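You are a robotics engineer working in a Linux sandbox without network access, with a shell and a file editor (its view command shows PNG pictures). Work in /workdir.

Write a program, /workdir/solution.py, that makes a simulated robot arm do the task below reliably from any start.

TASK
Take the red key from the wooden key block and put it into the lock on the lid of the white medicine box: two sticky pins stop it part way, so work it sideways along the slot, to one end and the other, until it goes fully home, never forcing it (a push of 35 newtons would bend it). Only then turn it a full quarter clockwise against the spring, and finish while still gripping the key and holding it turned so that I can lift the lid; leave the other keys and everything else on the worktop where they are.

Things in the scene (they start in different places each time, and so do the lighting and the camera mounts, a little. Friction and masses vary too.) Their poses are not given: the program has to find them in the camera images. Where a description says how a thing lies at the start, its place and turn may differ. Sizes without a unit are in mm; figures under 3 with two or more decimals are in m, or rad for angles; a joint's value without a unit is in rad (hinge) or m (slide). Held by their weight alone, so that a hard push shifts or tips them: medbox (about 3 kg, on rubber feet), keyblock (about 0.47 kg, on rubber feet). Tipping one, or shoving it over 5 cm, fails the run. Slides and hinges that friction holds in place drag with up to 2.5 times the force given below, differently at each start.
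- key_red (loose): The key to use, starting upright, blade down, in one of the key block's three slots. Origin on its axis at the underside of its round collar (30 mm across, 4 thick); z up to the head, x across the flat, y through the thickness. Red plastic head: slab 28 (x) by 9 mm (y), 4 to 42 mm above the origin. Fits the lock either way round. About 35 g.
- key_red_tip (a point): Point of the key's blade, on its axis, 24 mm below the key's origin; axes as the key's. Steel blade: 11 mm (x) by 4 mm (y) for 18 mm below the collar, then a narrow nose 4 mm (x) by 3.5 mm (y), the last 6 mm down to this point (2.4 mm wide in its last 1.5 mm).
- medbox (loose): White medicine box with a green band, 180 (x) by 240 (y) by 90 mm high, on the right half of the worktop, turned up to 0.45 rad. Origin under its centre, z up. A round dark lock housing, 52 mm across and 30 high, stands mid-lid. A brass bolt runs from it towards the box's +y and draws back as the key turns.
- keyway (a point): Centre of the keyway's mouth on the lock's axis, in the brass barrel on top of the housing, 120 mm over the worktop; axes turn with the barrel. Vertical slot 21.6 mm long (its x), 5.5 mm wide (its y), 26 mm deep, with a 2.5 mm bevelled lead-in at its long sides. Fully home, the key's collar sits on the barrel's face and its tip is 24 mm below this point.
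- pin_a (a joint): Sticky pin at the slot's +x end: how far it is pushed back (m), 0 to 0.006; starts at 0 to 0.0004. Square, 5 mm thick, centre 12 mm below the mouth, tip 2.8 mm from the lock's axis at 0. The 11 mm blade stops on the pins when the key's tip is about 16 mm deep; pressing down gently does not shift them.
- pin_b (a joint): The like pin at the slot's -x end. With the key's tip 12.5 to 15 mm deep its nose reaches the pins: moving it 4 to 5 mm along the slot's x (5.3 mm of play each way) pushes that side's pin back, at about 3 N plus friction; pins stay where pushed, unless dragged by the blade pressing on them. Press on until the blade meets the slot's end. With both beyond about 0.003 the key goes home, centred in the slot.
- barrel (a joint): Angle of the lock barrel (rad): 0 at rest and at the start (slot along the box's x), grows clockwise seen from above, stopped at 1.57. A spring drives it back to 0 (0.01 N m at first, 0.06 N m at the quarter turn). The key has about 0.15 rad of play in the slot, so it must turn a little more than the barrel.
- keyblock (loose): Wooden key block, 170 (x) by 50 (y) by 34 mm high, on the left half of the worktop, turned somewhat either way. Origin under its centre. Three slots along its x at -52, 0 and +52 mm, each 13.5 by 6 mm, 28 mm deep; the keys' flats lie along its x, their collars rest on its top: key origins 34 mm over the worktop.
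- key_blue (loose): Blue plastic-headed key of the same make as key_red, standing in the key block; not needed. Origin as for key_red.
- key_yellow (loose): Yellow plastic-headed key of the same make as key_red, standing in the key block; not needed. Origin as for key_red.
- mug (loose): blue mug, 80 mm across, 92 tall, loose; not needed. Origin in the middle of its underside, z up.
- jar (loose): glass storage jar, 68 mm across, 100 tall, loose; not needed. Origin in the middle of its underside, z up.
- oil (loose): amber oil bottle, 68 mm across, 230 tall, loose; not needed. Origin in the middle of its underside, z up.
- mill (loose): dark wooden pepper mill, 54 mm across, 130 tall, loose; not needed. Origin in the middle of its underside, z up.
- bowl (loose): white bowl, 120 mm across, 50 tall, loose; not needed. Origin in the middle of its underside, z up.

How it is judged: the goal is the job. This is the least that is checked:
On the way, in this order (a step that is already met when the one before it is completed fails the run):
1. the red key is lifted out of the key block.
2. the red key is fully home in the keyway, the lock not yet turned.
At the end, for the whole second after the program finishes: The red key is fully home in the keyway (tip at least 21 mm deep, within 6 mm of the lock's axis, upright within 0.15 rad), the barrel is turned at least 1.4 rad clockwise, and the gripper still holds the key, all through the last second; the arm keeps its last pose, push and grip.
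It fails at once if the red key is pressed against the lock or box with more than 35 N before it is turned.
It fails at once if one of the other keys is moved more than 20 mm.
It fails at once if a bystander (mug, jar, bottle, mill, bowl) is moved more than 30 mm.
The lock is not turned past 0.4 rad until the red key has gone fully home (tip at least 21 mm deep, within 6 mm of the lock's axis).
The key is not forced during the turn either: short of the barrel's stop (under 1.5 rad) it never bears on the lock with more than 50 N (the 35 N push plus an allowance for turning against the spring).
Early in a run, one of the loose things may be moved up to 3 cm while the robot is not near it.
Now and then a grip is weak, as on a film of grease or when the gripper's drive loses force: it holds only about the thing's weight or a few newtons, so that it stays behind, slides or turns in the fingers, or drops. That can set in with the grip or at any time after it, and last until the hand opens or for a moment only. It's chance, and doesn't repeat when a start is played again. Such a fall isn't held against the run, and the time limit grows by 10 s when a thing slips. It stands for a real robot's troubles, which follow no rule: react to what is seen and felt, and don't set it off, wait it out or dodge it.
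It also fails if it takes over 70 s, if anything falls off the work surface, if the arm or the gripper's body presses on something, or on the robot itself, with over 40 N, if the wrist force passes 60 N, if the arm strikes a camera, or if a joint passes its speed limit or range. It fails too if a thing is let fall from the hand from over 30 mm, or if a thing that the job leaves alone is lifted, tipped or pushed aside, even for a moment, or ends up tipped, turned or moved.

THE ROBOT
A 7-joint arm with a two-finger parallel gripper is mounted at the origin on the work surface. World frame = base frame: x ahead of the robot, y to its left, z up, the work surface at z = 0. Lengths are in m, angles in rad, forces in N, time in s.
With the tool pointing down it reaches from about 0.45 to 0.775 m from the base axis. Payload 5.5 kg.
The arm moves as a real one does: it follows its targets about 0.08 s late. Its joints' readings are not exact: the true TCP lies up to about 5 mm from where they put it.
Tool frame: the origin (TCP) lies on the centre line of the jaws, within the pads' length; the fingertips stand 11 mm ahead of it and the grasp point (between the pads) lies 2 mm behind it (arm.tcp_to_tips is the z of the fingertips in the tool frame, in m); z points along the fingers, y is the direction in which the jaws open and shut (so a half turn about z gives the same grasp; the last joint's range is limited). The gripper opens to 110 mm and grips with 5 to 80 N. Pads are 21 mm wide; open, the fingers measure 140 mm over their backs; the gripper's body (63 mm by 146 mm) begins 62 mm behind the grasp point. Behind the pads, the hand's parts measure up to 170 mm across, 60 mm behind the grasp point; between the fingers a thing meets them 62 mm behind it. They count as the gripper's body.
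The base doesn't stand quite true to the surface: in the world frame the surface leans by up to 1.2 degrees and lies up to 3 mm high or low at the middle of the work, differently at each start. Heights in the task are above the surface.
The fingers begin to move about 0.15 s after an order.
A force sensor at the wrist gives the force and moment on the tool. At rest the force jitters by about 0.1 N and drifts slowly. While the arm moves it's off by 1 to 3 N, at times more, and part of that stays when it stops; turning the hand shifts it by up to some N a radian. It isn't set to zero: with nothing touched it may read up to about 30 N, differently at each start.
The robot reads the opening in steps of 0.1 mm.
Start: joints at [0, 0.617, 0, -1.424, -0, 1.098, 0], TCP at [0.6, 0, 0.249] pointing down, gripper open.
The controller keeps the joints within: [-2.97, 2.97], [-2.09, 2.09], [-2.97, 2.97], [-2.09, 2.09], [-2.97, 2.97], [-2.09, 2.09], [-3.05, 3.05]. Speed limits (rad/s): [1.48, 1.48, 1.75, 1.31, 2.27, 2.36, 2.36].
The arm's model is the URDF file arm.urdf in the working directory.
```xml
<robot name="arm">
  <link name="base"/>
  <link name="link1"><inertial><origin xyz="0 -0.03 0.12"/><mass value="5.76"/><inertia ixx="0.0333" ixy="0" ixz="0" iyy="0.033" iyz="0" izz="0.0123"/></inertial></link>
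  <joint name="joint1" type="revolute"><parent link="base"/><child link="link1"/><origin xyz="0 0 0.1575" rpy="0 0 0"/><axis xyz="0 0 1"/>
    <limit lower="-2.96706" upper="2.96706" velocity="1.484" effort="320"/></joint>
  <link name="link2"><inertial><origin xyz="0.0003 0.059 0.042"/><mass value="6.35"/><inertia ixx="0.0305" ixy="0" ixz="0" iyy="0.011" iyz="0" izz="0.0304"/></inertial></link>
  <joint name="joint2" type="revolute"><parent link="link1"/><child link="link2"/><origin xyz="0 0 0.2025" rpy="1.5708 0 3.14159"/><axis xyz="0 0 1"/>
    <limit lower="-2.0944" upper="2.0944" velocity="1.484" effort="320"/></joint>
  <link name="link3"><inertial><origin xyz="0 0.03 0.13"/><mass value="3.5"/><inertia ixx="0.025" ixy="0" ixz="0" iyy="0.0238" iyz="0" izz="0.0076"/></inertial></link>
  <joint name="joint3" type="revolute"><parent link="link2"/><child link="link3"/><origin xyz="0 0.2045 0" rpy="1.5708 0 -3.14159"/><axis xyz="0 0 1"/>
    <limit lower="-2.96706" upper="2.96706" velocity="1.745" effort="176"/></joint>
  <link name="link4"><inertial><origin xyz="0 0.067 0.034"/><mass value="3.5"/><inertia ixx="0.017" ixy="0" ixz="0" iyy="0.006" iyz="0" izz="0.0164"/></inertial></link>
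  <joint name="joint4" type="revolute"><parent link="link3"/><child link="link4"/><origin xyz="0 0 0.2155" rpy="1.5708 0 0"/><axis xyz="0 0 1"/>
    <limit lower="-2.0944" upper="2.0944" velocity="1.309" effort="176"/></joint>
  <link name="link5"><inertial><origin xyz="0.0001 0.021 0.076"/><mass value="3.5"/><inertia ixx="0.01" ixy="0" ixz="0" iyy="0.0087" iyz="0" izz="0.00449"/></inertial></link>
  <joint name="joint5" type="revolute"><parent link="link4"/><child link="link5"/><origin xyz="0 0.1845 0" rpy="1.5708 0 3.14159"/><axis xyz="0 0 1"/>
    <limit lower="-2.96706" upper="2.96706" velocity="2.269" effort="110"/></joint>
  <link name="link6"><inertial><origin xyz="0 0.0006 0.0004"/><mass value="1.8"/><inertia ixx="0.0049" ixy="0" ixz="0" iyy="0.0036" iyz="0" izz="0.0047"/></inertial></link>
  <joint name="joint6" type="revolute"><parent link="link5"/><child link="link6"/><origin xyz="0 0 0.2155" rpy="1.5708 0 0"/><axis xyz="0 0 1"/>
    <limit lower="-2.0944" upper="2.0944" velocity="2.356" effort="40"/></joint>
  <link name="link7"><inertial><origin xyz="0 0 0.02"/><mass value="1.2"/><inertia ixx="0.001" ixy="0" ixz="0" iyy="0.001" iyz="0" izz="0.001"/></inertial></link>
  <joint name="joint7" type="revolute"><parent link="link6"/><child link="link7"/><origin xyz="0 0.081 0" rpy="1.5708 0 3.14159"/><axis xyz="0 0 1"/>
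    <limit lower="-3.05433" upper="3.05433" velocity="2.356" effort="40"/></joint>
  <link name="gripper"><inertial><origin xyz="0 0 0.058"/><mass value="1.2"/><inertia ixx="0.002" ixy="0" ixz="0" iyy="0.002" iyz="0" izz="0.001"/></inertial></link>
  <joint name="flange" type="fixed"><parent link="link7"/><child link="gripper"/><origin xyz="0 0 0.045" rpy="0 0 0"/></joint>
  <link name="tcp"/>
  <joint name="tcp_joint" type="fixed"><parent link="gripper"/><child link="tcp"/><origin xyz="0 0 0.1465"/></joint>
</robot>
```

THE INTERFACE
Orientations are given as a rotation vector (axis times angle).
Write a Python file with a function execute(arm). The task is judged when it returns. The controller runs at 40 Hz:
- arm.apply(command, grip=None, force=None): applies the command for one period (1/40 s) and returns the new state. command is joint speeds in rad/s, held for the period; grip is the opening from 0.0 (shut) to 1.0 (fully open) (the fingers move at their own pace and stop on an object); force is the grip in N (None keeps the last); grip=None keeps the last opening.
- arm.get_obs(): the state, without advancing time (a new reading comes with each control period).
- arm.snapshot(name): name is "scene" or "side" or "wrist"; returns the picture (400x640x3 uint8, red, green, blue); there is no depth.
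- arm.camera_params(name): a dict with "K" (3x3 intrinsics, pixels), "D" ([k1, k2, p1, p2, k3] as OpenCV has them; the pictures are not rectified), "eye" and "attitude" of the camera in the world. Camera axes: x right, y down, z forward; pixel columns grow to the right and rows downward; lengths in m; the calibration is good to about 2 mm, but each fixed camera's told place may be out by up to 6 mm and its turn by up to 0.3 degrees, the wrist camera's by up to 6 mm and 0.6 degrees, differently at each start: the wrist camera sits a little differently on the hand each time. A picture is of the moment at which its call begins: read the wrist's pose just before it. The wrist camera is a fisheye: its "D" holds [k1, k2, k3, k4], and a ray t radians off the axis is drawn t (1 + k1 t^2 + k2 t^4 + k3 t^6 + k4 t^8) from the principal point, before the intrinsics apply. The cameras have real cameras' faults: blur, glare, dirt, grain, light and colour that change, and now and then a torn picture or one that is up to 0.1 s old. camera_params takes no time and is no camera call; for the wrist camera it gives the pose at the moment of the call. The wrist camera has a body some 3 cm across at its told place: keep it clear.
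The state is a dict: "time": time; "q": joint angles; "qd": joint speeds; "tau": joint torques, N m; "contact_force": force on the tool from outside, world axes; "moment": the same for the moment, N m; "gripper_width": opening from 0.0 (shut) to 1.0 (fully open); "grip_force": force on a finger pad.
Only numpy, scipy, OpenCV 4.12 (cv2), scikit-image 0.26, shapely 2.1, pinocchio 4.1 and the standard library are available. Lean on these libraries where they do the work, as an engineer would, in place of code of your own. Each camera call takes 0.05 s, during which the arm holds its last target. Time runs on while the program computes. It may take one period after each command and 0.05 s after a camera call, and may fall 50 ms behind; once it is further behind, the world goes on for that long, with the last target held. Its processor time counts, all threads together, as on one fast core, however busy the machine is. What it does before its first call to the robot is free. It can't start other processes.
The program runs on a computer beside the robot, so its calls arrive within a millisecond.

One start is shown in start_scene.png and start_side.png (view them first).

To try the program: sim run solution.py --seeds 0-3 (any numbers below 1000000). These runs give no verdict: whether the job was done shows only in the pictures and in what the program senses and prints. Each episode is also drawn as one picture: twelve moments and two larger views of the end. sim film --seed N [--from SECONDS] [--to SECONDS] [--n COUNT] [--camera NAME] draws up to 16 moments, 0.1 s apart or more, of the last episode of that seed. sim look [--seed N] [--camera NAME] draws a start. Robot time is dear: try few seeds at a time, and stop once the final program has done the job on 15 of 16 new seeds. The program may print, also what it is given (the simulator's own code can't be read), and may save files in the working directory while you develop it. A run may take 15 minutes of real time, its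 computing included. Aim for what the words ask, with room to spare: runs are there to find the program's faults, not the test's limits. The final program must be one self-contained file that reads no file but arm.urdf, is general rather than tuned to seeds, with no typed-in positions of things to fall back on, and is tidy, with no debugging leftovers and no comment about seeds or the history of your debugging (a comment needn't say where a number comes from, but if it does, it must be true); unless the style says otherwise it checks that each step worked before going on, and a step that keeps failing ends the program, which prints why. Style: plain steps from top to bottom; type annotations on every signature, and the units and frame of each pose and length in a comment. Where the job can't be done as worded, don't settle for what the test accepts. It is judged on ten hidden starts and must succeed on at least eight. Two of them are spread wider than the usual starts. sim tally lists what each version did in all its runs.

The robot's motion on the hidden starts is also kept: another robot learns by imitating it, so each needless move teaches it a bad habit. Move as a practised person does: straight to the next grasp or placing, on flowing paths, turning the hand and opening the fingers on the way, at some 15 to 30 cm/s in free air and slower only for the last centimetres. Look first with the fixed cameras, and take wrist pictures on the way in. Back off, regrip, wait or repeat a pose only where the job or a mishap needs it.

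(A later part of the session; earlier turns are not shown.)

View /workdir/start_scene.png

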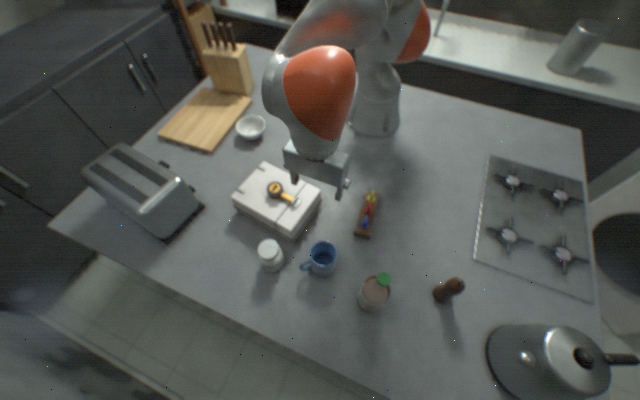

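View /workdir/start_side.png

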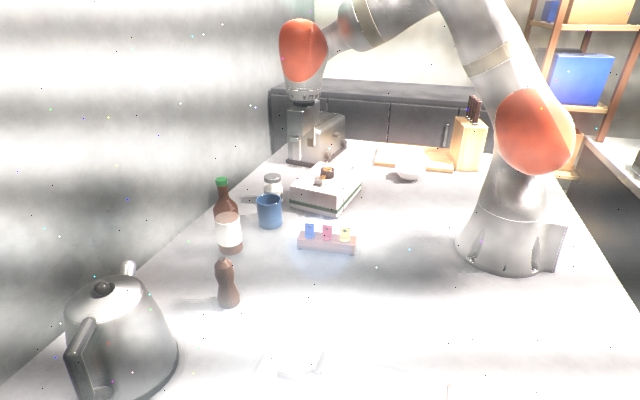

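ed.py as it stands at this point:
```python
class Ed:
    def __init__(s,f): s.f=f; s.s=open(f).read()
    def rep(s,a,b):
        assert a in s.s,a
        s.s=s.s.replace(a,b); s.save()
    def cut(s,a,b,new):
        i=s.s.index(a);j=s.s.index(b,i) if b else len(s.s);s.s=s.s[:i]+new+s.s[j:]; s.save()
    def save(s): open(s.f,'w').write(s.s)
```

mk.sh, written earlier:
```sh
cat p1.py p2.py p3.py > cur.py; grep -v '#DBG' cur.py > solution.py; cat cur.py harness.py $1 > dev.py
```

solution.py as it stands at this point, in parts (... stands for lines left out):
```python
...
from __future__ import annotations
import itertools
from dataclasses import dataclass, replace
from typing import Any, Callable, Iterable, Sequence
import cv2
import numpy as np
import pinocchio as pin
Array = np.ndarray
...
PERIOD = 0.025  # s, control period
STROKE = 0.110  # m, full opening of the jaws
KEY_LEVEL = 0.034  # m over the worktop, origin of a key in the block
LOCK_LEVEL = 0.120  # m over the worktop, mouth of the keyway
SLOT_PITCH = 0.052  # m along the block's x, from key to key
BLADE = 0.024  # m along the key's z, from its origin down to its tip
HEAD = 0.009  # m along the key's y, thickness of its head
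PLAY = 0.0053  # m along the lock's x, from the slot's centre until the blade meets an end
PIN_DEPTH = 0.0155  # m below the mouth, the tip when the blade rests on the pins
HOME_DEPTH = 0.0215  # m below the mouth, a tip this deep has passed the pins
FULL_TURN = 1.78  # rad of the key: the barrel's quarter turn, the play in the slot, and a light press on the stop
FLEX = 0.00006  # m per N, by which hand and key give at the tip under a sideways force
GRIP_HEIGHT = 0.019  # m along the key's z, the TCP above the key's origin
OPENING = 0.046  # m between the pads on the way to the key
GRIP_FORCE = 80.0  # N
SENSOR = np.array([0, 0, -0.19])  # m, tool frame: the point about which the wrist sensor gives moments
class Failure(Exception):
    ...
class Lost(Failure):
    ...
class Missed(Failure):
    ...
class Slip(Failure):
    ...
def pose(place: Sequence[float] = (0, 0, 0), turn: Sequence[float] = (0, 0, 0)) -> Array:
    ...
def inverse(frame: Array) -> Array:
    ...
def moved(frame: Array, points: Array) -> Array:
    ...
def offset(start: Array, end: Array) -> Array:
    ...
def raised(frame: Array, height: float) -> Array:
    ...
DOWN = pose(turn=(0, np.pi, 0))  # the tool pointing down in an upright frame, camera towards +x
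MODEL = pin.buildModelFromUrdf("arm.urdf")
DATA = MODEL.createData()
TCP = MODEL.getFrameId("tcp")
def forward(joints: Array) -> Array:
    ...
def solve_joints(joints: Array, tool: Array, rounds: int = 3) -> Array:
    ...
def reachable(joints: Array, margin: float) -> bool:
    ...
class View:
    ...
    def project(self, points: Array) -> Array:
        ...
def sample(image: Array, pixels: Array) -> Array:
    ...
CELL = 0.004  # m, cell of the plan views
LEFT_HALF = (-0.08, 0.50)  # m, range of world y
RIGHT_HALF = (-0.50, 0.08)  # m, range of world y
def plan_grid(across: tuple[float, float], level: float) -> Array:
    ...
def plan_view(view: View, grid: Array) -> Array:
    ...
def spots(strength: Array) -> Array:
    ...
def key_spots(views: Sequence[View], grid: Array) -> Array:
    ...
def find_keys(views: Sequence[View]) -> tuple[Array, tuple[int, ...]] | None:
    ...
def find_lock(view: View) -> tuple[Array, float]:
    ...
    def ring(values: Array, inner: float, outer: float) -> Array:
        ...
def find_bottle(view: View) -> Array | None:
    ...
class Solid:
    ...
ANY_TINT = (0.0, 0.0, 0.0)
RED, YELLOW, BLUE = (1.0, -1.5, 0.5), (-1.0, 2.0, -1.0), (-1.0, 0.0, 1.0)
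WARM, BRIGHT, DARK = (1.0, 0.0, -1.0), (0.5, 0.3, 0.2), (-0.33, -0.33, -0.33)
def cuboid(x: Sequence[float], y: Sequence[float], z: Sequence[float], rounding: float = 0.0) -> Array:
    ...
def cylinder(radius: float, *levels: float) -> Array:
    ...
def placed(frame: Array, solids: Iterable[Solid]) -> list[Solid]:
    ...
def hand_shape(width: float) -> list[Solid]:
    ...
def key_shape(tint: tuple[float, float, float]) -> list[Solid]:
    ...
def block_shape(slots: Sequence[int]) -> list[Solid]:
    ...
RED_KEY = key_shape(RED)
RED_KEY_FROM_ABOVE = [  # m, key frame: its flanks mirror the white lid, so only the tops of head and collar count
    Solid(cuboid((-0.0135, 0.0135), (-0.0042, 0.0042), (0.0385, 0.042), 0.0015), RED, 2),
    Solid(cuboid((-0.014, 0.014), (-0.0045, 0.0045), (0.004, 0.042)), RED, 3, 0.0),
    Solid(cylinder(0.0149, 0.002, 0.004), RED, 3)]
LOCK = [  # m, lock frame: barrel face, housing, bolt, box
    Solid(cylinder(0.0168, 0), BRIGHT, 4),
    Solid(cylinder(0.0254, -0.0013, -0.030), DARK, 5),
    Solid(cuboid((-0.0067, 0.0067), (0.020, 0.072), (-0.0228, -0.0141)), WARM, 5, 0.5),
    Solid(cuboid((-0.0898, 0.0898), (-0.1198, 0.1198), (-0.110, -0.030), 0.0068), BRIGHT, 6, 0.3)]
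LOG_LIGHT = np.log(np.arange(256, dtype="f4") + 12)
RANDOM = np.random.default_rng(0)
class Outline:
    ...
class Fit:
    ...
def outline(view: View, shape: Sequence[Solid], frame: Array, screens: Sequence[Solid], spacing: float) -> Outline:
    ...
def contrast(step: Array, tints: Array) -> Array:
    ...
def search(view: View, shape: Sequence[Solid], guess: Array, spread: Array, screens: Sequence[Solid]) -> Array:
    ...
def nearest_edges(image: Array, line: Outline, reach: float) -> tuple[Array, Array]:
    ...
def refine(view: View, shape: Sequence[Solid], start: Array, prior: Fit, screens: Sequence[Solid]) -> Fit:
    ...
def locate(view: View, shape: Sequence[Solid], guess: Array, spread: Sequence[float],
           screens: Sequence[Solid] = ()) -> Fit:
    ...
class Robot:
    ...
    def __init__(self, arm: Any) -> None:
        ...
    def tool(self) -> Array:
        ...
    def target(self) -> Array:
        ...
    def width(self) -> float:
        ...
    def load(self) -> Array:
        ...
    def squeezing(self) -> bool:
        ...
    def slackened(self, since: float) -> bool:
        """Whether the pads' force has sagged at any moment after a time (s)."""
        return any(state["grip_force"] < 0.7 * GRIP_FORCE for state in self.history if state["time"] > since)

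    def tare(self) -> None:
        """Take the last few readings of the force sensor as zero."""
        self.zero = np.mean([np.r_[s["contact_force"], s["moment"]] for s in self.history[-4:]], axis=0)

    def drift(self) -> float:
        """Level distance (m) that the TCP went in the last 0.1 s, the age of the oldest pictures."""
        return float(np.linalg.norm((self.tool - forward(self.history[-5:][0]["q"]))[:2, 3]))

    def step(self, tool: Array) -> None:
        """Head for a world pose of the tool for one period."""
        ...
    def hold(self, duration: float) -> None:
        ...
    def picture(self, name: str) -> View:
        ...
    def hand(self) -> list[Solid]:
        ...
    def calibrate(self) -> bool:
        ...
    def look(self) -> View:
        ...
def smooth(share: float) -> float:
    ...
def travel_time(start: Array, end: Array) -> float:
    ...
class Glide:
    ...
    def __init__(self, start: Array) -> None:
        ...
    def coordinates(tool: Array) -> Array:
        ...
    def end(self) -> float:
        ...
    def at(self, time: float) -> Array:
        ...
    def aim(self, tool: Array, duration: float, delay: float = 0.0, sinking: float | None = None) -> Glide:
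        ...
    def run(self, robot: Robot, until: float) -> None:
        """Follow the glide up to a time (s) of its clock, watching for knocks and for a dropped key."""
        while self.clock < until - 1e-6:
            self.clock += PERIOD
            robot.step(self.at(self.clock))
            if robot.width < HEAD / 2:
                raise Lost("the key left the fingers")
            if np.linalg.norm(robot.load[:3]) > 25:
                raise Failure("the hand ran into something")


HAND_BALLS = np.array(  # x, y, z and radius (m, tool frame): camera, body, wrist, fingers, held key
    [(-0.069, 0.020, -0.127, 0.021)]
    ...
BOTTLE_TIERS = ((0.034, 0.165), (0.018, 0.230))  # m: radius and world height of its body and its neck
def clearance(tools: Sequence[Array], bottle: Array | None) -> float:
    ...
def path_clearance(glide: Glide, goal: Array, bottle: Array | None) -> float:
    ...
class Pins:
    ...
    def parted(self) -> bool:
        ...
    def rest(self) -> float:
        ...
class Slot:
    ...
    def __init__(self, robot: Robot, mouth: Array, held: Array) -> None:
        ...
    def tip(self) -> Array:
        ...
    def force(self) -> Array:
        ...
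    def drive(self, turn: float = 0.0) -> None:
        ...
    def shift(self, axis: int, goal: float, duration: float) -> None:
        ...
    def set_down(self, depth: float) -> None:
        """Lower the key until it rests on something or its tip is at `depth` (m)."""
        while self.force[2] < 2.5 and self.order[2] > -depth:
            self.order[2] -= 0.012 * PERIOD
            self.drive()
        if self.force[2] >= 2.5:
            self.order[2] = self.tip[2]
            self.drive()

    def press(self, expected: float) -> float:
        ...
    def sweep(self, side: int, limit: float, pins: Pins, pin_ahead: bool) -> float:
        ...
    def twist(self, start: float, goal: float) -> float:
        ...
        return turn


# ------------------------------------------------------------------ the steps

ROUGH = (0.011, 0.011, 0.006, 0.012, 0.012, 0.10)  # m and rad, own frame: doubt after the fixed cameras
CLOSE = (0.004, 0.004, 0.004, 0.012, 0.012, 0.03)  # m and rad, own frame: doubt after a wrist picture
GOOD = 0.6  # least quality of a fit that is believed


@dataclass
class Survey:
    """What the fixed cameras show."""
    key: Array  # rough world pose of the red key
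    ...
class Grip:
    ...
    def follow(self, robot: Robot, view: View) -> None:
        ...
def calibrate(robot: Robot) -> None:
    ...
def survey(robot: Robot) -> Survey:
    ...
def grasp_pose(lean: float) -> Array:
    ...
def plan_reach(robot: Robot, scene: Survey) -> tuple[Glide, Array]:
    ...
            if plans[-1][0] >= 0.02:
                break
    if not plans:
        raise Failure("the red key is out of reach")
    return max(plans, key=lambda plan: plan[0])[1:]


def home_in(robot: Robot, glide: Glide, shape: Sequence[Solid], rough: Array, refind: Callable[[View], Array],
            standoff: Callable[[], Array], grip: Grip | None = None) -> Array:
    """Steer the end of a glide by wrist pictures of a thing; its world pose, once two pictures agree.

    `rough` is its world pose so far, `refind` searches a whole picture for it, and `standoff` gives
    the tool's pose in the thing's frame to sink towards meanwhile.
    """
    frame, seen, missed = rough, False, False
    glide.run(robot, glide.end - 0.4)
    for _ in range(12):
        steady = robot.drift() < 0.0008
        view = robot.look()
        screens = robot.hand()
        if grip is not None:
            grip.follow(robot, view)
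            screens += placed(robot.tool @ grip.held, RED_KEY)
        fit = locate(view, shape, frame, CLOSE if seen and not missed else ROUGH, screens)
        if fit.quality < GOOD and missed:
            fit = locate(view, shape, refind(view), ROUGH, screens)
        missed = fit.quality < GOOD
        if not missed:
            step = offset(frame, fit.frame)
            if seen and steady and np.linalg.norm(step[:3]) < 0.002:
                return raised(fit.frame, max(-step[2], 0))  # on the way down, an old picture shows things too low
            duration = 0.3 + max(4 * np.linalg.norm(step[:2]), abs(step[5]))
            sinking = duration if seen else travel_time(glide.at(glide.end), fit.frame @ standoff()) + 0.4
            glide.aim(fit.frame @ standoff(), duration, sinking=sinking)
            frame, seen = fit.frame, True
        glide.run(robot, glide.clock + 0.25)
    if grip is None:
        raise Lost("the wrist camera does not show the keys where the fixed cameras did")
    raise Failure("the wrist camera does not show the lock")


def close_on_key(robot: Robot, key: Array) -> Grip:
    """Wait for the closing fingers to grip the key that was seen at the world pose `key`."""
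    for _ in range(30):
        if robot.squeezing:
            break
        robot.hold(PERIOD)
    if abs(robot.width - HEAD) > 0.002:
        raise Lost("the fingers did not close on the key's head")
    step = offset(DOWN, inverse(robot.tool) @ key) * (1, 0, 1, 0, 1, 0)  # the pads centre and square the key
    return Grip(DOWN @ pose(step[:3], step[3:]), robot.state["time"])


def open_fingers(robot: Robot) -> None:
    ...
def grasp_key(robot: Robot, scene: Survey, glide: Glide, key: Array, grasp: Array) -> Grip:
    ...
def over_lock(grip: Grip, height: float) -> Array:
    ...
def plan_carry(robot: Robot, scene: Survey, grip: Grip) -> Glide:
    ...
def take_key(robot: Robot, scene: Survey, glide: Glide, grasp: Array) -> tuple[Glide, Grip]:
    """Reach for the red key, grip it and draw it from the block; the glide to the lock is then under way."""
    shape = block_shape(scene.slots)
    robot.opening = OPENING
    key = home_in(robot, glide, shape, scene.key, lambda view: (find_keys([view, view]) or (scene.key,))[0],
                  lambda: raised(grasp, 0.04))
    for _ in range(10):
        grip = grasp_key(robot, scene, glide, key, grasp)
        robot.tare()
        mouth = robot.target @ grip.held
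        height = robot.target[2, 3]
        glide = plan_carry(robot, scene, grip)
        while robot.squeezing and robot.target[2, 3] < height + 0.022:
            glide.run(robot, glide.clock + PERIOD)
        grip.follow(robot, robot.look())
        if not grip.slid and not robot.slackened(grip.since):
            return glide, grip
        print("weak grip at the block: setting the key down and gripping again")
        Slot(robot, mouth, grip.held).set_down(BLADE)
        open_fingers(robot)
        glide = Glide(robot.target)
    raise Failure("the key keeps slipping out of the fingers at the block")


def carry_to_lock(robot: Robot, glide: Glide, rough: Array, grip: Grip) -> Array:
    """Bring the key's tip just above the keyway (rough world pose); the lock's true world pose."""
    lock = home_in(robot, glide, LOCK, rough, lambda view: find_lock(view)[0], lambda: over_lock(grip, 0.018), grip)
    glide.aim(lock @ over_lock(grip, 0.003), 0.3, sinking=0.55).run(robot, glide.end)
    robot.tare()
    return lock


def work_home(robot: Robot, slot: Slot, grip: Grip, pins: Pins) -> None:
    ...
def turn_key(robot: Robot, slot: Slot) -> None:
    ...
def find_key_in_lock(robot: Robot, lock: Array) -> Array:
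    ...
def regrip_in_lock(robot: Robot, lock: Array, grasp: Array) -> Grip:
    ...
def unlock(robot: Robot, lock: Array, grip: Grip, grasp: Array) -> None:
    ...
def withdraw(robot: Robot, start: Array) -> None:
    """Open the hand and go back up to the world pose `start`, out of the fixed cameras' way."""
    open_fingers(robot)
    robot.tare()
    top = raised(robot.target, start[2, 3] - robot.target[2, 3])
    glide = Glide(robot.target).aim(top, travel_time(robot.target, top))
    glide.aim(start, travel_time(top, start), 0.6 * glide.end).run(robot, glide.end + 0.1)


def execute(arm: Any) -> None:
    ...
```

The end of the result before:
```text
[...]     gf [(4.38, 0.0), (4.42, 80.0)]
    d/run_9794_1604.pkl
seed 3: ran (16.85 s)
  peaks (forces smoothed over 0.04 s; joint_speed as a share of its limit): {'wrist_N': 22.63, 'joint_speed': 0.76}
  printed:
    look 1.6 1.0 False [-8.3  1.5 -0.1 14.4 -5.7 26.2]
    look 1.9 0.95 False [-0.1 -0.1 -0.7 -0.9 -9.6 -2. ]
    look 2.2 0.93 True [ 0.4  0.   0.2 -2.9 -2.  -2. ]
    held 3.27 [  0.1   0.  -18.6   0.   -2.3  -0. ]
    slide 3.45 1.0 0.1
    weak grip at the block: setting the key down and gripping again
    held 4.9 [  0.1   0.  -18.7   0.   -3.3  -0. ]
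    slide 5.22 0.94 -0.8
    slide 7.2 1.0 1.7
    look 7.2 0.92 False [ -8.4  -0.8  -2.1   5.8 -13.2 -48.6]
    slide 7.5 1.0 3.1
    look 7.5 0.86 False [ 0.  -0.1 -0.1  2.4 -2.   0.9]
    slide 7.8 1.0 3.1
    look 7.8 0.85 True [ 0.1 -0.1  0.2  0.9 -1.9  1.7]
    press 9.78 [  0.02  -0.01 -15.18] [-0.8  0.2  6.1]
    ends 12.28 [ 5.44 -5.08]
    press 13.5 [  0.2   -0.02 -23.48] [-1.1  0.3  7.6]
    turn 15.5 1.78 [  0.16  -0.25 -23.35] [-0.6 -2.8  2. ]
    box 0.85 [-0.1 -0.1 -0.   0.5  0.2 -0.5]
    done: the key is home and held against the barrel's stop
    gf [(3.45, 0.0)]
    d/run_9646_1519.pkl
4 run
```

```bash
cd /workdir; python3 - <<'E'
from ed import Ed
e=Ed('p3.py')
e.rep("GOOD = 0.6 ","GOOD = 0.5 ")
e.rep('''def home_in(robot: Robot, glide: Glide, shape: Sequence[Solid], rough: Array, refind: Callable[[View], Array],
            standoff: Callable[[], Array], grip: Grip | None = None) -> Array:''','''def home_in(robot: Robot, glide: Glide, shape: Sequence[Solid], rough: Array, standoff: Callable[[], Array],
            grip: Grip | None = None) -> Array:''')
e.rep('''    `rough` is its world pose so far, `refind` searches a whole picture for it, and `standoff` gives
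    the tool's pose in the thing's frame to sink towards meanwhile.
''','''    `rough` is its world pose so far; `standoff` gives the tool's pose, in the thing's frame, to sink
    towards meanwhile.
''')
e.rep('''            fit = locate(view, shape, refind(view), ROUGH, screens)
''','''            around = [frame @ pose((*place, 0)) for place in itertools.product((-0.025, 0.025), repeat=2)]
            fit = max((locate(view, shape, guess, ROUGH, screens) for guess in around), key=lambda each: each.quality)
''')
e.rep('''scene.key, lambda view: (find_keys([view, view]) or (scene.key,))[0],
                  lambda: raised''','''scene.key, lambda: raised''')
e.rep("rough, lambda view: find_lock(view)[0], lambda","rough, lambda")
e.rep("sinking=0.55).run(robot, glide.end)","sinking=0.55).run(robot, glide.end - 0.075)")
e.rep("np.linalg.norm(robot.load[:3]) > 25","robot.jolt() > 25")
e.rep("    open_fingers(robot)\n    robot.tare()\n","    open_fingers(robot)\n")
e.rep("if not grip.slid and not robot.slackened(grip.since):","if robot.squeezing and not grip.slid and not robot.slackened(grip.since):")
e.rep("for _ in range(30):\n        if robot.sq","for _ in range(22):\n        if robot.sq")
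e.rep("0.012 * PERIOD","0.010 * PERIOD")
e=Ed('p2.py')
e.rep('''    def drift(self)''','''    def jolt(self) -> float:
        """Change (N) of the wrist force from its mean over the last half second."""
        forces = np.array([state["contact_force"] for state in self.history[-20:]])
        return float(np.linalg.norm(forces[-1] - forces.mean(axis=0)))

    def drift(self)''')
E
sh mk.sh; sed -n '1,60p;/- the robot$/,$p' solution.py; awk 'length>120' solution.py
```

```text
"""Take the red key from its block, work it home in the medicine box's lock, and hold it turned.

Units are m, rad, N and s. A pose is a 4x4 matrix, in the world frame unless its comment names
another. The key frame is the task's; the lock frame is the keyway's with the barrel at rest
(x along the slot, z up); the tool frame is the TCP's.
"""
from __future__ import annotations

import itertools
from dataclasses import dataclass, replace
from typing import Any, Callable, Iterable, Sequence

import cv2
import numpy as np
import pinocchio as pin

Array = np.ndarray
cv2.setNumThreads(1)

PERIOD = 0.025  # s, control period
STROKE = 0.110  # m, full opening of the jaws
KEY_LEVEL = 0.034  # m over the worktop, origin of a key in the block
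LOCK_LEVEL = 0.120  # m over the worktop, mouth of the keyway
SLOT_PITCH = 0.052  # m along the block's x, from key to key
BLADE = 0.024  # m along the key's z, from its origin down to its tip
HEAD = 0.009  # m along the key's y, thickness of its head
PLAY = 0.0053  # m along the lock's x, from the slot's centre until the blade meets an end
PIN_DEPTH = 0.0155  # m below the mouth, the tip when the blade rests on the pins
HOME_DEPTH = 0.0215  # m below the mouth, a tip this deep has passed the pins
FULL_TURN = 1.78  # rad of the key: the barrel's quarter turn, the play in the slot, and a light press on the stop
FLEX = 0.00006  # m per N, by which hand and key give at the tip under a sideways force
GRIP_HEIGHT = 0.019  # m along the key's z, the TCP above the key's origin
OPENING = 0.046  # m between the pads on the way to the key
GRIP_FORCE = 80.0  # N
SENSOR = np.array([0, 0, -0.19])  # m, tool frame: the point about which the wrist sensor gives moments


class Failure(Exception):
    """A step that cannot be done; the message says why."""


class Lost(Failure):
    """The key is not where it was expected."""


class Missed(Failure):
    """The key came down beside the keyway."""


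class Slip(Failure):
    """The grip is weak, or the key has moved in the fingers."""


# ------------------------------------------------------------------ geometry

def pose(place: Sequence[float] = (0, 0, 0), turn: Sequence[float] = (0, 0, 0)) -> Array:
    """Pose from a place (m) and a rotation vector (rad), both in the parent frame."""
    return pin.SE3(pin.exp3(np.array(turn, float)), np.array(place, float)).homogeneous


# ------------------------------------------------------------------ the robot

class Robot:
    """The arm, commanded by world poses of its tool, with its cameras and its force sensor."""

    def __init__(self, arm: Any) -> None:
        self.arm = arm
        self.state = arm.get_obs()
        self.joints = np.array(self.state["q"])  # rad, the controller's target
        self.opening = STROKE  # m, ordered
        self.history = [self.state]
        self.zero = np.r_[self.state["contact_force"], self.state["moment"]]  # N and N m, world axes
        self.mount = Fit(np.eye(4), np.eye(6), 0.0)  # told wrist camera, in the true one's frame

    @property
    def tool(self) -> Array:
        """World pose of the tool as the joints read."""
        return forward(self.state["q"])

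    @property
    def target(self) -> Array:
        """World pose of the tool as last ordered."""
        return forward(self.joints)

    @property
    def width(self) -> float:
        """Distance (m) between the pads."""
        return self.state["gripper_width"] * STROKE

    @property
    def load(self) -> Array:
        """Force (N) and moment (N m) on the tool since the last tare, world axes."""
        return np.r_[self.state["contact_force"], self.state["moment"]] - self.zero

    @property
    def squeezing(self) -> bool:
        """Whether the pads press on something as thick as the key's head with the ordered force."""
        return abs(self.width - HEAD) < 0.001 and self.state["grip_force"] > 0.7 * GRIP_FORCE

    def slackened(self, since: float) -> bool:
        """Whether the pads' force has sagged at any moment after a time (s)."""
        return any(state["grip_force"] < 0.7 * GRIP_FORCE for state in self.history if state["time"] > since)

    def tare(self) -> None:
        """Take the last few readings of the force sensor as zero."""
        self.zero = np.mean([np.r_[s["contact_force"], s["moment"]] for s in self.history[-4:]], axis=0)

    def jolt(self) -> float:
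        """Change (N) of the wrist force from its mean over the last half second."""
        forces = np.array([state["contact_force"] for state in self.history[-20:]])
        return float(np.linalg.norm(forces[-1] - forces.mean(axis=0)))

    def drift(self) -> float:
        """Level distance (m) that the TCP went in the last 0.1 s, the age of the oldest pictures."""
        return float(np.linalg.norm((self.tool - forward(self.history[-5:][0]["q"]))[:2, 3]))

    def step(self, tool: Array) -> None:
        """Head for a world pose of the tool for one period."""
        joints = solve_joints(self.joints, tool)
        if not reachable(joints, 0.015):
            raise Failure("the next pose is out of the arm's reach")
        speeds = (joints - self.joints) / PERIOD
        speeds /= max(1.0, (np.abs(speeds) / (0.85 * MODEL.velocityLimit)).max())
        self.joints = self.joints + speeds * PERIOD
        self.state = self.arm.apply(speeds, self.opening / STROKE, GRIP_FORCE)
        self.history.append(self.state)

    def hold(self, duration: float) -> None:
        """Keep the ordered pose for `duration` (s)."""
        for _ in range(round(duration / PERIOD)):
            self.step(self.target)

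    def picture(self, name: str) -> View:
        """A picture from a camera at its told world pose."""
        self.state = self.arm.get_obs()
        told = self.arm.camera_params(name)
        return View(self.arm.snapshot(name), told["K"], told["D"], pose(told["eye"], told["attitude"]), name == "wrist")

    def hand(self) -> list[Solid]:
        """The hand's shape in the world frame."""
        return placed(self.tool, hand_shape(self.width))

    def calibrate(self) -> bool:
        """Find how the wrist camera really sits from the open hand in its picture."""
        view = self.picture("wrist")
        hand = placed(inverse(view.camera), self.hand())
        self.mount = locate(replace(view, camera=np.eye(4)), hand, np.eye(4), [0.0035] * 3 + [0.005] * 3)
        return self.mount.quality > 0.55

    def look(self) -> View:
        """A wrist picture with the camera's true world pose; an open hand in it improves the mount."""
        view = self.picture("wrist")
        if abs(self.width - OPENING) < 0.0005:
            hand = placed(inverse(view.camera), self.hand())
            fit = refine(replace(view, camera=np.eye(4)), hand, self.mount.frame, self.mount, ())
            if fit.quality > 0.6:
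                self.mount = fit
        return replace(view, camera=view.camera @ inverse(self.mount.frame))


# ------------------------------------------------------------------ moves in free air

def smooth(share: float) -> float:
    """Minimum-jerk progress, 0 to 1, after the given share of a move's time."""
    share = min(max(share, 0.0), 1.0)
    return share ** 3 * (10 - 15 * share + 6 * share ** 2)


def travel_time(start: Array, end: Array) -> float:
    """Time (s) for an easy stroke between two world poses."""
    step = offset(start, end)
    return 0.4 + max(np.linalg.norm(step[:3]) / 0.23, np.linalg.norm(step[3:]) / 0.9)


class Glide:
    """A flowing move of the tool: a sum of smooth strokes, to which more can be added on the way."""

    def __init__(self, start: Array) -> None:
        """Start from a world pose of the tool."""
        self.start = self.coordinates(start)
        self.strokes: list[tuple[Array, float, float]] = []  # change of coordinates, start (s), duration (s)
        self.clock = 0.0  # s

    @staticmethod
    def coordinates(tool: Array) -> Array:
        """World place (m) of a tool pose, and its roll, pitch and yaw (rad) from pointing down."""
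        return np.r_[tool[:3, 3], pin.rpy.matrixToRpy((tool @ DOWN)[:3, :3])]

    @property
    def end(self) -> float:
        """Time (s) at which the last stroke ends."""
        return max(begin + duration for _, begin, duration in self.strokes)

    def at(self, time: float) -> Array:
        """World pose of the tool at a time (s) of the glide's clock."""
        now = self.start + sum(change * smooth((time - begin) / duration) for change, begin, duration in self.strokes)
        return pin.SE3(pin.rpy.rpyToMatrix(now[3:]), now[:3]).homogeneous @ DOWN

    def aim(self, tool: Array, duration: float, delay: float = 0.0, sinking: float | None = None) -> Glide:
        """Add a stroke to a world pose of the tool; `sinking` is its duration in height alone (all s)."""
        change = self.coordinates(tool) - self.start - sum(change for change, _, _ in self.strokes)
        height = change * (0, 0, 1, 0, 0, 0)
        self.strokes.append((change - height, self.clock + delay, duration))
        self.strokes.append((height, self.clock + delay, sinking or duration))
        return self

    def run(self, robot: Robot, until: float) -> None:
        """Follow the glide up to a time (s) of its clock, watching for knocks and for a dropped key."""
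        while self.clock < until - 1e-6:
            self.clock += PERIOD
            robot.step(self.at(self.clock))
            if robot.width < HEAD / 2:
                raise Lost("the key left the fingers")
            if robot.jolt() > 25:
                raise Failure("the hand ran into something")


HAND_BALLS = np.array(  # x, y, z and radius (m, tool frame): camera, body, wrist, fingers, held key
    [(-0.069, 0.020, -0.127, 0.021)]
    + [(0, y, z, 0.038) for y in (-0.05, 0, 0.05) for z in (-0.09, -0.13)]
    + [(0, 0, z, 0.06) for z in (-0.2, -0.25)]
    + [(0, y, z, 0.015) for y in (-0.03, 0.03) for z in (0, -0.03)]
    + [(0, 0, 0.03, 0.015)])
BOTTLE_TIERS = ((0.034, 0.165), (0.018, 0.230))  # m: radius and world height of its body and its neck


def clearance(tools: Sequence[Array], bottle: Array | None) -> float:
    """Least gap (m), counted up to 2 cm, between the bottle (world x, y) and the hand at world poses."""
    gap = 0.02
    if bottle is not None:
        balls = np.array([moved(tool, HAND_BALLS[:, :3]) for tool in tools])
        apart = np.linalg.norm(balls[..., :2] - bottle, axis=-1)
        for radius, top in BOTTLE_TIERS:
            gaps = np.hypot(np.maximum(apart - radius, 0), np.maximum(balls[..., 2] - top, 0)) - HAND_BALLS[:, 3]
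            gap = min(gap, gaps.min())
    return gap


def path_clearance(glide: Glide, goal: Array, bottle: Array | None) -> float:
    """Clearance (m) from the bottle along a glide and from its end down to a world pose of the tool."""
    tools = [glide.at(time) for time in np.linspace(0, glide.end, 20)]
    tools += [raised(goal, height) for height in np.linspace(0, tools[-1][2, 3] - goal[2, 3], 5)]
    return clearance(tools, bottle)


# ------------------------------------------------------------------ moves in contact

@dataclass
class Pins:
    """What has been felt of the lock's pins."""
    low: float = -0.0008  # m along the lock's x: the tip is free of the pins from here ...
    high: float = 0.0008  # ... to here
    touched: bool = False

    @property
    def parted(self) -> bool:
        """Whether they are far enough apart for the blade."""
        return self.high - self.low > 0.007

    @property
    def rest(self) -> float:
        """Depth (m) to which the tip can sink midway between the pins."""
        return BLADE if self.parted else PIN_DEPTH


class Slot:
    """The held key in an upright slot, the block's or the lock's, moved by feel.

    Places are those of the key's tip (m) in the frame of the slot's mouth.
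    """

    def __init__(self, robot: Robot, mouth: Array, held: Array) -> None:
        """`mouth` is the world pose of the slot's mouth, `held` the key's pose in the tool frame."""
        self.robot, self.mouth = robot, mouth
        self.point = held @ pose((0, 0, -BLADE))  # the key's tip, tool frame
        self.order = (inverse(mouth) @ robot.target @ self.point)[:3, 3]

    @property
    def tip(self) -> Array:
        """Place of the tip as the joints read."""
        return (inverse(self.mouth) @ self.robot.tool @ self.point)[:3, 3]

    @property
    def force(self) -> Array:
        """Force (N) on the blade in the mouth's axes; across the hand it comes from the steadier moments."""
        lever = self.robot.tool[:3, :3] @ (self.point[:3, 3] - SENSOR)
        force, moment = self.robot.load[:3], self.robot.load[3:]
        return self.mouth[:3, :3].T @ (lever * (lever @ force) + np.cross(moment, lever)) / (lever @ lever)

    def drive(self, turn: float = 0.0) -> None:
        """One period towards the order, turned clockwise (rad), yielding to the slot's long sides."""
        across = np.array([np.sin(turn), np.cos(turn), 0])
        rub = self.force @ across
        self.order += across * 0.0004 * PERIOD * (rub - np.clip(rub, -0.7, 0.7))
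        self.robot.step(self.mouth @ pose(self.order, (0, 0, -turn)) @ inverse(self.point))

    def shift(self, axis: int, goal: float, duration: float) -> None:
        """Move smoothly along one of the mouth's axes to a coordinate (m) in `duration` (s)."""
        start, count = self.order[axis], round(duration / PERIOD)
        for index in range(count):
            self.order[axis] = start + (goal - start) * smooth((index + 1) / count)
            self.drive()

    def set_down(self, depth: float) -> None:
        """Lower the key until it rests on something or its tip is at `depth` (m)."""
        while self.force[2] < 2.5 and self.order[2] > -depth:
            self.order[2] -= 0.010 * PERIOD
            self.drive()
        if self.force[2] >= 2.5:
            self.order[2] = self.tip[2]
            self.drive()

    def press(self, expected: float) -> float:
        """Lower the key until it stands firm under a gentle push; its depth then, and as expected (m)."""
        touched = None
        for _ in range(240):
            depth, push = -self.tip[2], self.force[2]
            if push > 6:
                self.order[2] = self.tip[2] - 0.0001
                return depth
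            if push > 2:
                touched = depth if touched is None else touched
                self.order[2] = max(self.order[2] - 0.004 * PERIOD, self.tip[2] - 0.0004)
            else:
                touched = None
                self.order[2] -= PERIOD * (0.005 if -0.001 < -self.order[2] - expected < 0.002 else 0.015)
            gives = touched is not None and touched > PIN_DEPTH - 0.003 and depth > touched + 0.001
            if gives or depth > BLADE + 0.003:
                raise Slip("the key slid in the fingers when pressed")
            if depth > PIN_DEPTH - 0.001 and not self.robot.squeezing:
                raise Slip("the grip is weak")
            self.drive()
< truncated lines 333-399 >
...since: float  # s, when the fingers closed
    slid: bool = False

    def follow(self, robot: Robot, view: View) -> None:
        """Allow for the key having slid down in the fingers, if a wrist picture shows that."""
        expected = robot.tool @ self.held
        fit = locate(view, RED_KEY, expected, (0.0004, 0.0004, 0.009, 0.003, 0.01, 0.003), robot.hand())
        slide = offset(expected, fit.frame)[2]
        if fit.quality > GOOD and slide < -0.003:
            self.held, self.slid = self.held @ pose((0, 0, slide)), True


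def calibrate(robot: Robot) -> None:
    """Find how the wrist camera really sits."""
    if not any(robot.calibrate() for _ in range(6)):
        raise Failure("the wrist camera does not show the fingers")


def survey(robot: Robot) -> Survey:
    """Find the keys, the lock and the bottle with the fixed cameras."""
    for _ in range(4):
        views = [robot.picture("scene"), robot.picture("side")]
        keys = find_keys(views)
        if keys is not None:
            return Survey(*keys, *find_lock(views[0]), find_bottle(views[0]))
    raise Failure("the red key is not seen standing in the key block")


def grasp_pose(lean: float) -> Array:
    """Pose of the tool in the key frame, pads on the head's flats, leaning (rad) away from the camera's side."""
    return pose((0, 0, GRIP_HEIGHT + 0.0105 * abs(np.sin(lean))), (0, -lean, 0)) @ DOWN


def plan_reach(robot: Robot, scene: Survey) -> tuple[Glide, Array]:
    """The plainest way to the key that is in reach and clears the bottle, and its grasp (tool in key frame)."""
    plans = []
    for height, lean in itertools.product((0.08, 0.20), (0, 0.12, -0.12, 0.24, -0.24, 0.36, -0.36)):
        goal = scene.key @ grasp_pose(lean)
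        hover = raised(goal, height)
        if all(reachable(solve_joints(robot.joints, tool, 8), 0.06) for tool in (goal, hover)):
            glide = Glide(robot.target).aim(hover, travel_time(robot.target, hover))
            plans.append((path_clearance(glide, goal, scene.bottle), glide, grasp_pose(lean)))
            if plans[-1][0] >= 0.02:
                break
    if not plans:
        raise Failure("the red key is out of reach")
    return max(plans, key=lambda plan: plan[0])[1:]


def home_in(robot: Robot, glide: Glide, shape: Sequence[Solid], rough: Array, standoff: Callable[[], Array],
            grip: Grip | None = None) -> Array:
    """Steer the end of a glide by wrist pictures of a thing; its world pose, once two pictures agree.

    `rough` is its world pose so far; `standoff` gives the tool's pose, in the thing's frame, to sink
    towards meanwhile.
    """
    frame, seen, missed = rough, False, False
    glide.run(robot, glide.end - 0.4)
    for _ in range(12):
        steady = robot.drift() < 0.0008
        view = robot.look()
        screens = robot.hand()
        if grip is not None:
            grip.follow(robot, view)
            screens += placed(robot.tool @ grip.held, RED_KEY)
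        fit = locate(view, shape, frame, CLOSE if seen and not missed else ROUGH, screens)
        if fit.quality < GOOD and missed:
            around = [frame @ pose((*place, 0)) for place in itertools.product((-0.025, 0.025), repeat=2)]
            fit = max((locate(view, shape, guess, ROUGH, screens) for guess in around), key=lambda each: each.quality)
        missed = fit.quality < GOOD
        if not missed:
            step = offset(frame, fit.frame)
            if seen and steady and np.linalg.norm(step[:3]) < 0.002:
                return raised(fit.frame, max(-step[2], 0))  # on the way down, an old picture shows things too low
            duration = 0.3 + max(4 * np.linalg.norm(step[:2]), abs(step[5]))
            sinking = duration if seen else travel_time(glide.at(glide.end), fit.frame @ standoff()) + 0.4
            glide.aim(fit.frame @ standoff(), duration, sinking=sinking)
            frame, seen = fit.frame, True
        glide.run(robot, glide.clock + 0.25)
    if grip is None:
        raise Lost("the wrist camera does not show the keys where the fixed cameras did")
    raise Failure("the wrist camera does not show the lock")


def close_on_key(robot: Robot, key: Array) -> Grip:
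    """Wait for the closing fingers to grip the key that was seen at the world pose `key`."""
    for _ in range(22):
        if robot.squeezing:
            break
        robot.hold(PERIOD)
    if abs(robot.width - HEAD) > 0.002:
        raise Lost("the fingers did not close on the key's head")
    step = offset(DOWN, inverse(robot.tool) @ key) * (1, 0, 1, 0, 1, 0)  # the pads centre and square the key
    return Grip(DOWN @ pose(step[:3], step[3:]), robot.state["time"])


def open_fingers(robot: Robot) -> None:
    """Let go of a key that stands in a slot, and let it settle."""
    robot.opening = OPENING
    robot.hold(0.45)


def grasp_key(robot: Robot, scene: Survey, glide: Glide, key: Array, grasp: Array) -> Grip:
    """Sink onto the key (world pose) with the grasp (tool in key frame) and close the fingers.

    While they close, the wrist camera notes how the key sits and the scene camera checks on the lock.
    """
    sinking = 0.35 + 7 * (robot.target[2, 3] - (key @ grasp)[2, 3])
    glide.aim(key @ grasp, 0.3, sinking=max(sinking, 0.3)).run(robot, glide.end - 0.05)
    robot.opening = 0.0
    glide.run(robot, glide.end + 0.05)
    fit = locate(robot.look(), block_shape(scene.slots), key, CLOSE, robot.hand())
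    if fit.quality > GOOD and np.linalg.norm(offset(key, fit.frame)[:3]) < 0.004:
        key = fit.frame
    lock, score = find_lock(robot.picture("scene"))
    if score > 0.6 * scene.lock_score:
        scene.lock, scene.lock_score = lock, score
    return close_on_key(robot, key)


def over_lock(grip: Grip, height: float) -> Array:
    """Pose of the tool in the lock frame with the key's tip `height` (m) above the keyway."""
    return pose((0, 0, BLADE + height)) @ inverse(grip.held)


def plan_carry(robot: Robot, scene: Survey, grip: Grip) -> Glide:
    """The way up out of the block and across to the lock, over the bottle if that is in the way."""
    start, plans = robot.target, []
    for height, rising, delay in ((0.045, 1.1, 0.45), (0.14, 1.5, 1.1)):
        hover = scene.lock @ over_lock(grip, height)
        top = raised(start, hover[2, 3] - start[2, 3])
        plans.append(Glide(start).aim(top, rising).aim(hover, travel_time(top, hover), delay))
    goal = scene.lock @ over_lock(grip, 0)
    return max(plans, key=lambda glide: path_clearance(glide, goal, scene.bottle))


def take_key(robot: Robot, scene: Survey, glide: Glide, grasp: Array) -> tuple[Glide, Grip]:
    """Reach for the red key, grip it and draw it from the block; the glide to the lock is then under way."""
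    shape = block_shape(scene.slots)
    robot.opening = OPENING
    key = home_in(robot, glide, shape, scene.key, lambda: raised(grasp, 0.04))
    for _ in range(10):
        grip = grasp_key(robot, scene, glide, key, grasp)
        robot.tare()
        mouth = robot.target @ grip.held
        height = robot.target[2, 3]
        glide = plan_carry(robot, scene, grip)
        while robot.squeezing and robot.target[2, 3] < height + 0.022:
            glide.run(robot, glide.clock + PERIOD)
        grip.follow(robot, robot.look())
        if robot.squeezing and not grip.slid and not robot.slackened(grip.since):
            return glide, grip
        print("weak grip at the block: setting the key down and gripping again")
        Slot(robot, mouth, grip.held).set_down(BLADE)
        open_fingers(robot)
        glide = Glide(robot.target)
    raise Failure("the key keeps slipping out of the fingers at the block")


def carry_to_lock(robot: Robot, glide: Glide, rough: Array, grip: Grip) -> Array:
    """Bring the key's tip just above the keyway (rough world pose); the lock's true world pose."""
    lock = home_in(robot, glide, LOCK, rough, lambda: over_lock(grip, 0.018), grip)
    glide.aim(lock @ over_lock(grip, 0.003), 0.3, sinking=0.55).run(robot, glide.end - 0.075)
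    robot.tare()
    return lock


def work_home(robot: Robot, slot: Slot, grip: Grip, pins: Pins) -> None:
    """Press the key in, and work it to both ends of the slot until it goes fully home."""
    limit, last = 8.3, 0.0  # N at the slot's ends, and m: the tip's depth before the last working
    for _ in range(5):
        expected = BLADE if -slot.tip[2] > HOME_DEPTH else pins.rest
        depth = slot.press(expected)
        if depth < 0.0085:
            raise Missed("the key came down beside the keyway")
        home = depth > HOME_DEPTH or (pins.parted and 0 < last < depth - 0.007)
        shaken = robot.slackened(grip.since) and abs(depth - expected) > 0.002
        if grip.slid or shaken or (depth > PIN_DEPTH + 0.003 and not home):
            raise Slip("the key has moved in the fingers")
        if home and pins.parted:
            return
        if abs(depth - last) < 0.002:
            if limit > 10:
                raise Slip("the key goes no deeper")
            limit = 11.0
        rise = 0.0019 + (BLADE - PIN_DEPTH if home else 0)  # m, until the nose is level with the pins
        slot.shift(2, rise - depth, 0.15 + 30 * rise)
        pin_ahead, pins.touched = depth > PIN_DEPTH - 0.002 and not pins.touched, True
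        try:
            ends = [slot.sweep(side, limit, pins, pin_ahead) for side in (1, -1)]
        except Slip:
            slot.shift(0, (pins.low + pins.high) / 2, 0.4)  # where it stands best when let go
            raise
        slot.shift(0, sum(ends) / 2, 0.4)
        last = depth
    raise Failure("the key does not go home")


def turn_key(robot: Robot, slot: Slot) -> None:
    """Turn the key clockwise to the barrel's stop and check that it is there; turn back if the grip gives way."""
    turn = slot.twist(0.0, FULL_TURN)
    robot.hold(0.15)
    box = locate(robot.look(), LOCK, slot.mouth, CLOSE, robot.hand() + placed(robot.tool @ slot.point @ pose((0, 0, BLADE)), RED_KEY))
    if box.quality > GOOD and offset(slot.mouth, box.frame)[5] < -0.1:
        raise Failure("the box turned with the key")
    if turn < FULL_TURN - 0.001 or robot.width > HEAD + 0.001 or robot.state["grip_force"] < 15:
        slot.twist(turn, 0.0)
        raise Slip("the grip did not hold the barrel against its spring")


def find_key_in_lock(robot: Robot, lock: Array) -> Array:
    """World pose of the released key in the lock (world pose), squared to the slot's long sides."""
    guesses = [lock @ pose((0, 0, -0.010), (0, lean, 0)) @ pose((0, 0, 0.018)) for lean in (0, -0.2, 0.2, -0.45, 0.45)]
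    for _ in range(3):
        view, hand = robot.look(), robot.hand()
        fits = [locate(view, RED_KEY_FROM_ABOVE, guess, (0.003, 0.0015, 0.005, 0.05, 0.1, 0.05), hand) for guess in guesses]
        fit = max(fits, key=lambda each: each.quality)
        if fit.quality > GOOD:
            x, _, z, _, lean, _ = offset(lock, fit.frame)
            if abs(lean) < 0.08 and z < BLADE - PIN_DEPTH + 0.003:
                rest = 0.0 if z < 0.0045 else BLADE - PIN_DEPTH  # upright, it is either home or on the pins
                sight = moved(inverse(lock), view.camera[:3, 3]) - (x, 0, z)
                x, z, lean = x + (rest - z) * sight[0] / sight[2], rest, lean if rest else 0.0
            return lock @ pose((x, 0, z), (0, lean, 0))
    raise Lost("the key is not standing in the lock")


def regrip_in_lock(robot: Robot, lock: Array, grasp: Array) -> Grip:
    """Let the key stand in the lock (world pose), grip it afresh as it leans, and set it upright.

    `grasp` is the tool's pose in the key frame.
    """
    robot.opening = OPENING
    viewpoint = lock @ pose((-0.008, 0, 0.042)) @ grasp
    glide = Glide(robot.target).aim(viewpoint, travel_time(robot.target, viewpoint), 0.25)
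    glide.run(robot, glide.end + 0.1)
    key = find_key_in_lock(robot, lock)
    glide.aim(key @ grasp, travel_time(viewpoint, key @ grasp) + 0.1).run(robot, glide.end)
    robot.opening = 0.0
    grip = close_on_key(robot, key)
    x, _, z, _, lean, _ = offset(lock, key @ pose((0, 0, -BLADE)))
    if -z < HOME_DEPTH or abs(lean) > 0.05:
        depth = min(-z - 0.002, PIN_DEPTH - 0.003)
        glide = Glide(robot.target).aim(key @ pose((0, 0, -z - depth)) @ inverse(grip.held), 0.35)
        glide.aim(lock @ over_lock(grip, -depth), 0.3 + 2 * abs(lean), 0.15).run(robot, glide.end)
    return grip


def unlock(robot: Robot, lock: Array, grip: Grip, grasp: Array) -> None:
    """From the keyway's mouth (world pose), work the key home and turn it, regripping after a slip.

    `grasp` is the tool's pose in the key frame for gripping again.
    """
    pins = Pins()
    for _ in range(8):
        slot = Slot(robot, lock, grip.held)
        try:
            work_home(robot, slot, grip, pins)
            turn_key(robot, slot)
            return
        except Missed as miss:
            print(f"{miss}: looking again")
            lock = carry_to_lock(robot, Glide(robot.target).aim(lock @ over_lock(grip, 0.035), 0.9), lock, grip)
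        except Slip as slip:
            print(f"{slip}: gripping again in the lock")
            slot.set_down(pins.rest)
            grip = regrip_in_lock(robot, lock, grasp)
    raise Failure("the key keeps slipping or missing the keyway")


def withdraw(robot: Robot, start: Array) -> None:
    """Open the hand and go back up to the world pose `start`, out of the fixed cameras' way."""
    open_fingers(robot)
    top = raised(robot.target, start[2, 3] - robot.target[2, 3])
    glide = Glide(robot.target).aim(top, travel_time(robot.target, top))
    glide.aim(start, travel_time(top, start), 0.6 * glide.end).run(robot, glide.end + 0.1)


def execute(arm: Any) -> None:
    """Do the job, or print why it cannot be done."""
    robot = Robot(arm)
    start = robot.target
    try:
        calibrate(robot)
        for _ in range(3):
            scene = survey(robot)
            glide, grasp = plan_reach(robot, scene)
            try:
                glide, grip = take_key(robot, scene, glide, grasp)
                lock = carry_to_lock(robot, glide, scene.lock, grip)
                unlock(robot, lock, grip, grasp)
                print("done: the key is home and held against the barrel's stop")
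                return
            except Lost as loss:
                print(f"{loss}: looking again")
                withdraw(robot, start)
        raise Failure("the key keeps getting lost")
    except Failure as failure:
        print(f"stopped: {failure}")
    return Outline(pixels, normals, ((nudged - pixels) / 1e-5).transpose(1, 2, 0), rows[:, 6:9].astype("f4"), rows[:, 9])
            weights = 3 * line.weights * np.clip(match / 0.15, 0, 1) ** 2 / (1 + ((distance - slopes @ step) / scale) ** 2)
    box = locate(robot.look(), LOCK, slot.mouth, CLOSE, robot.hand() + placed(robot.tool @ slot.point @ pose((0, 0, BLADE)), RED_KEY))
        fits = [locate(view, RED_KEY_FROM_ABOVE, guess, (0.003, 0.0015, 0.005, 0.05, 0.1, 0.05), hand) for guess in guesses]
```

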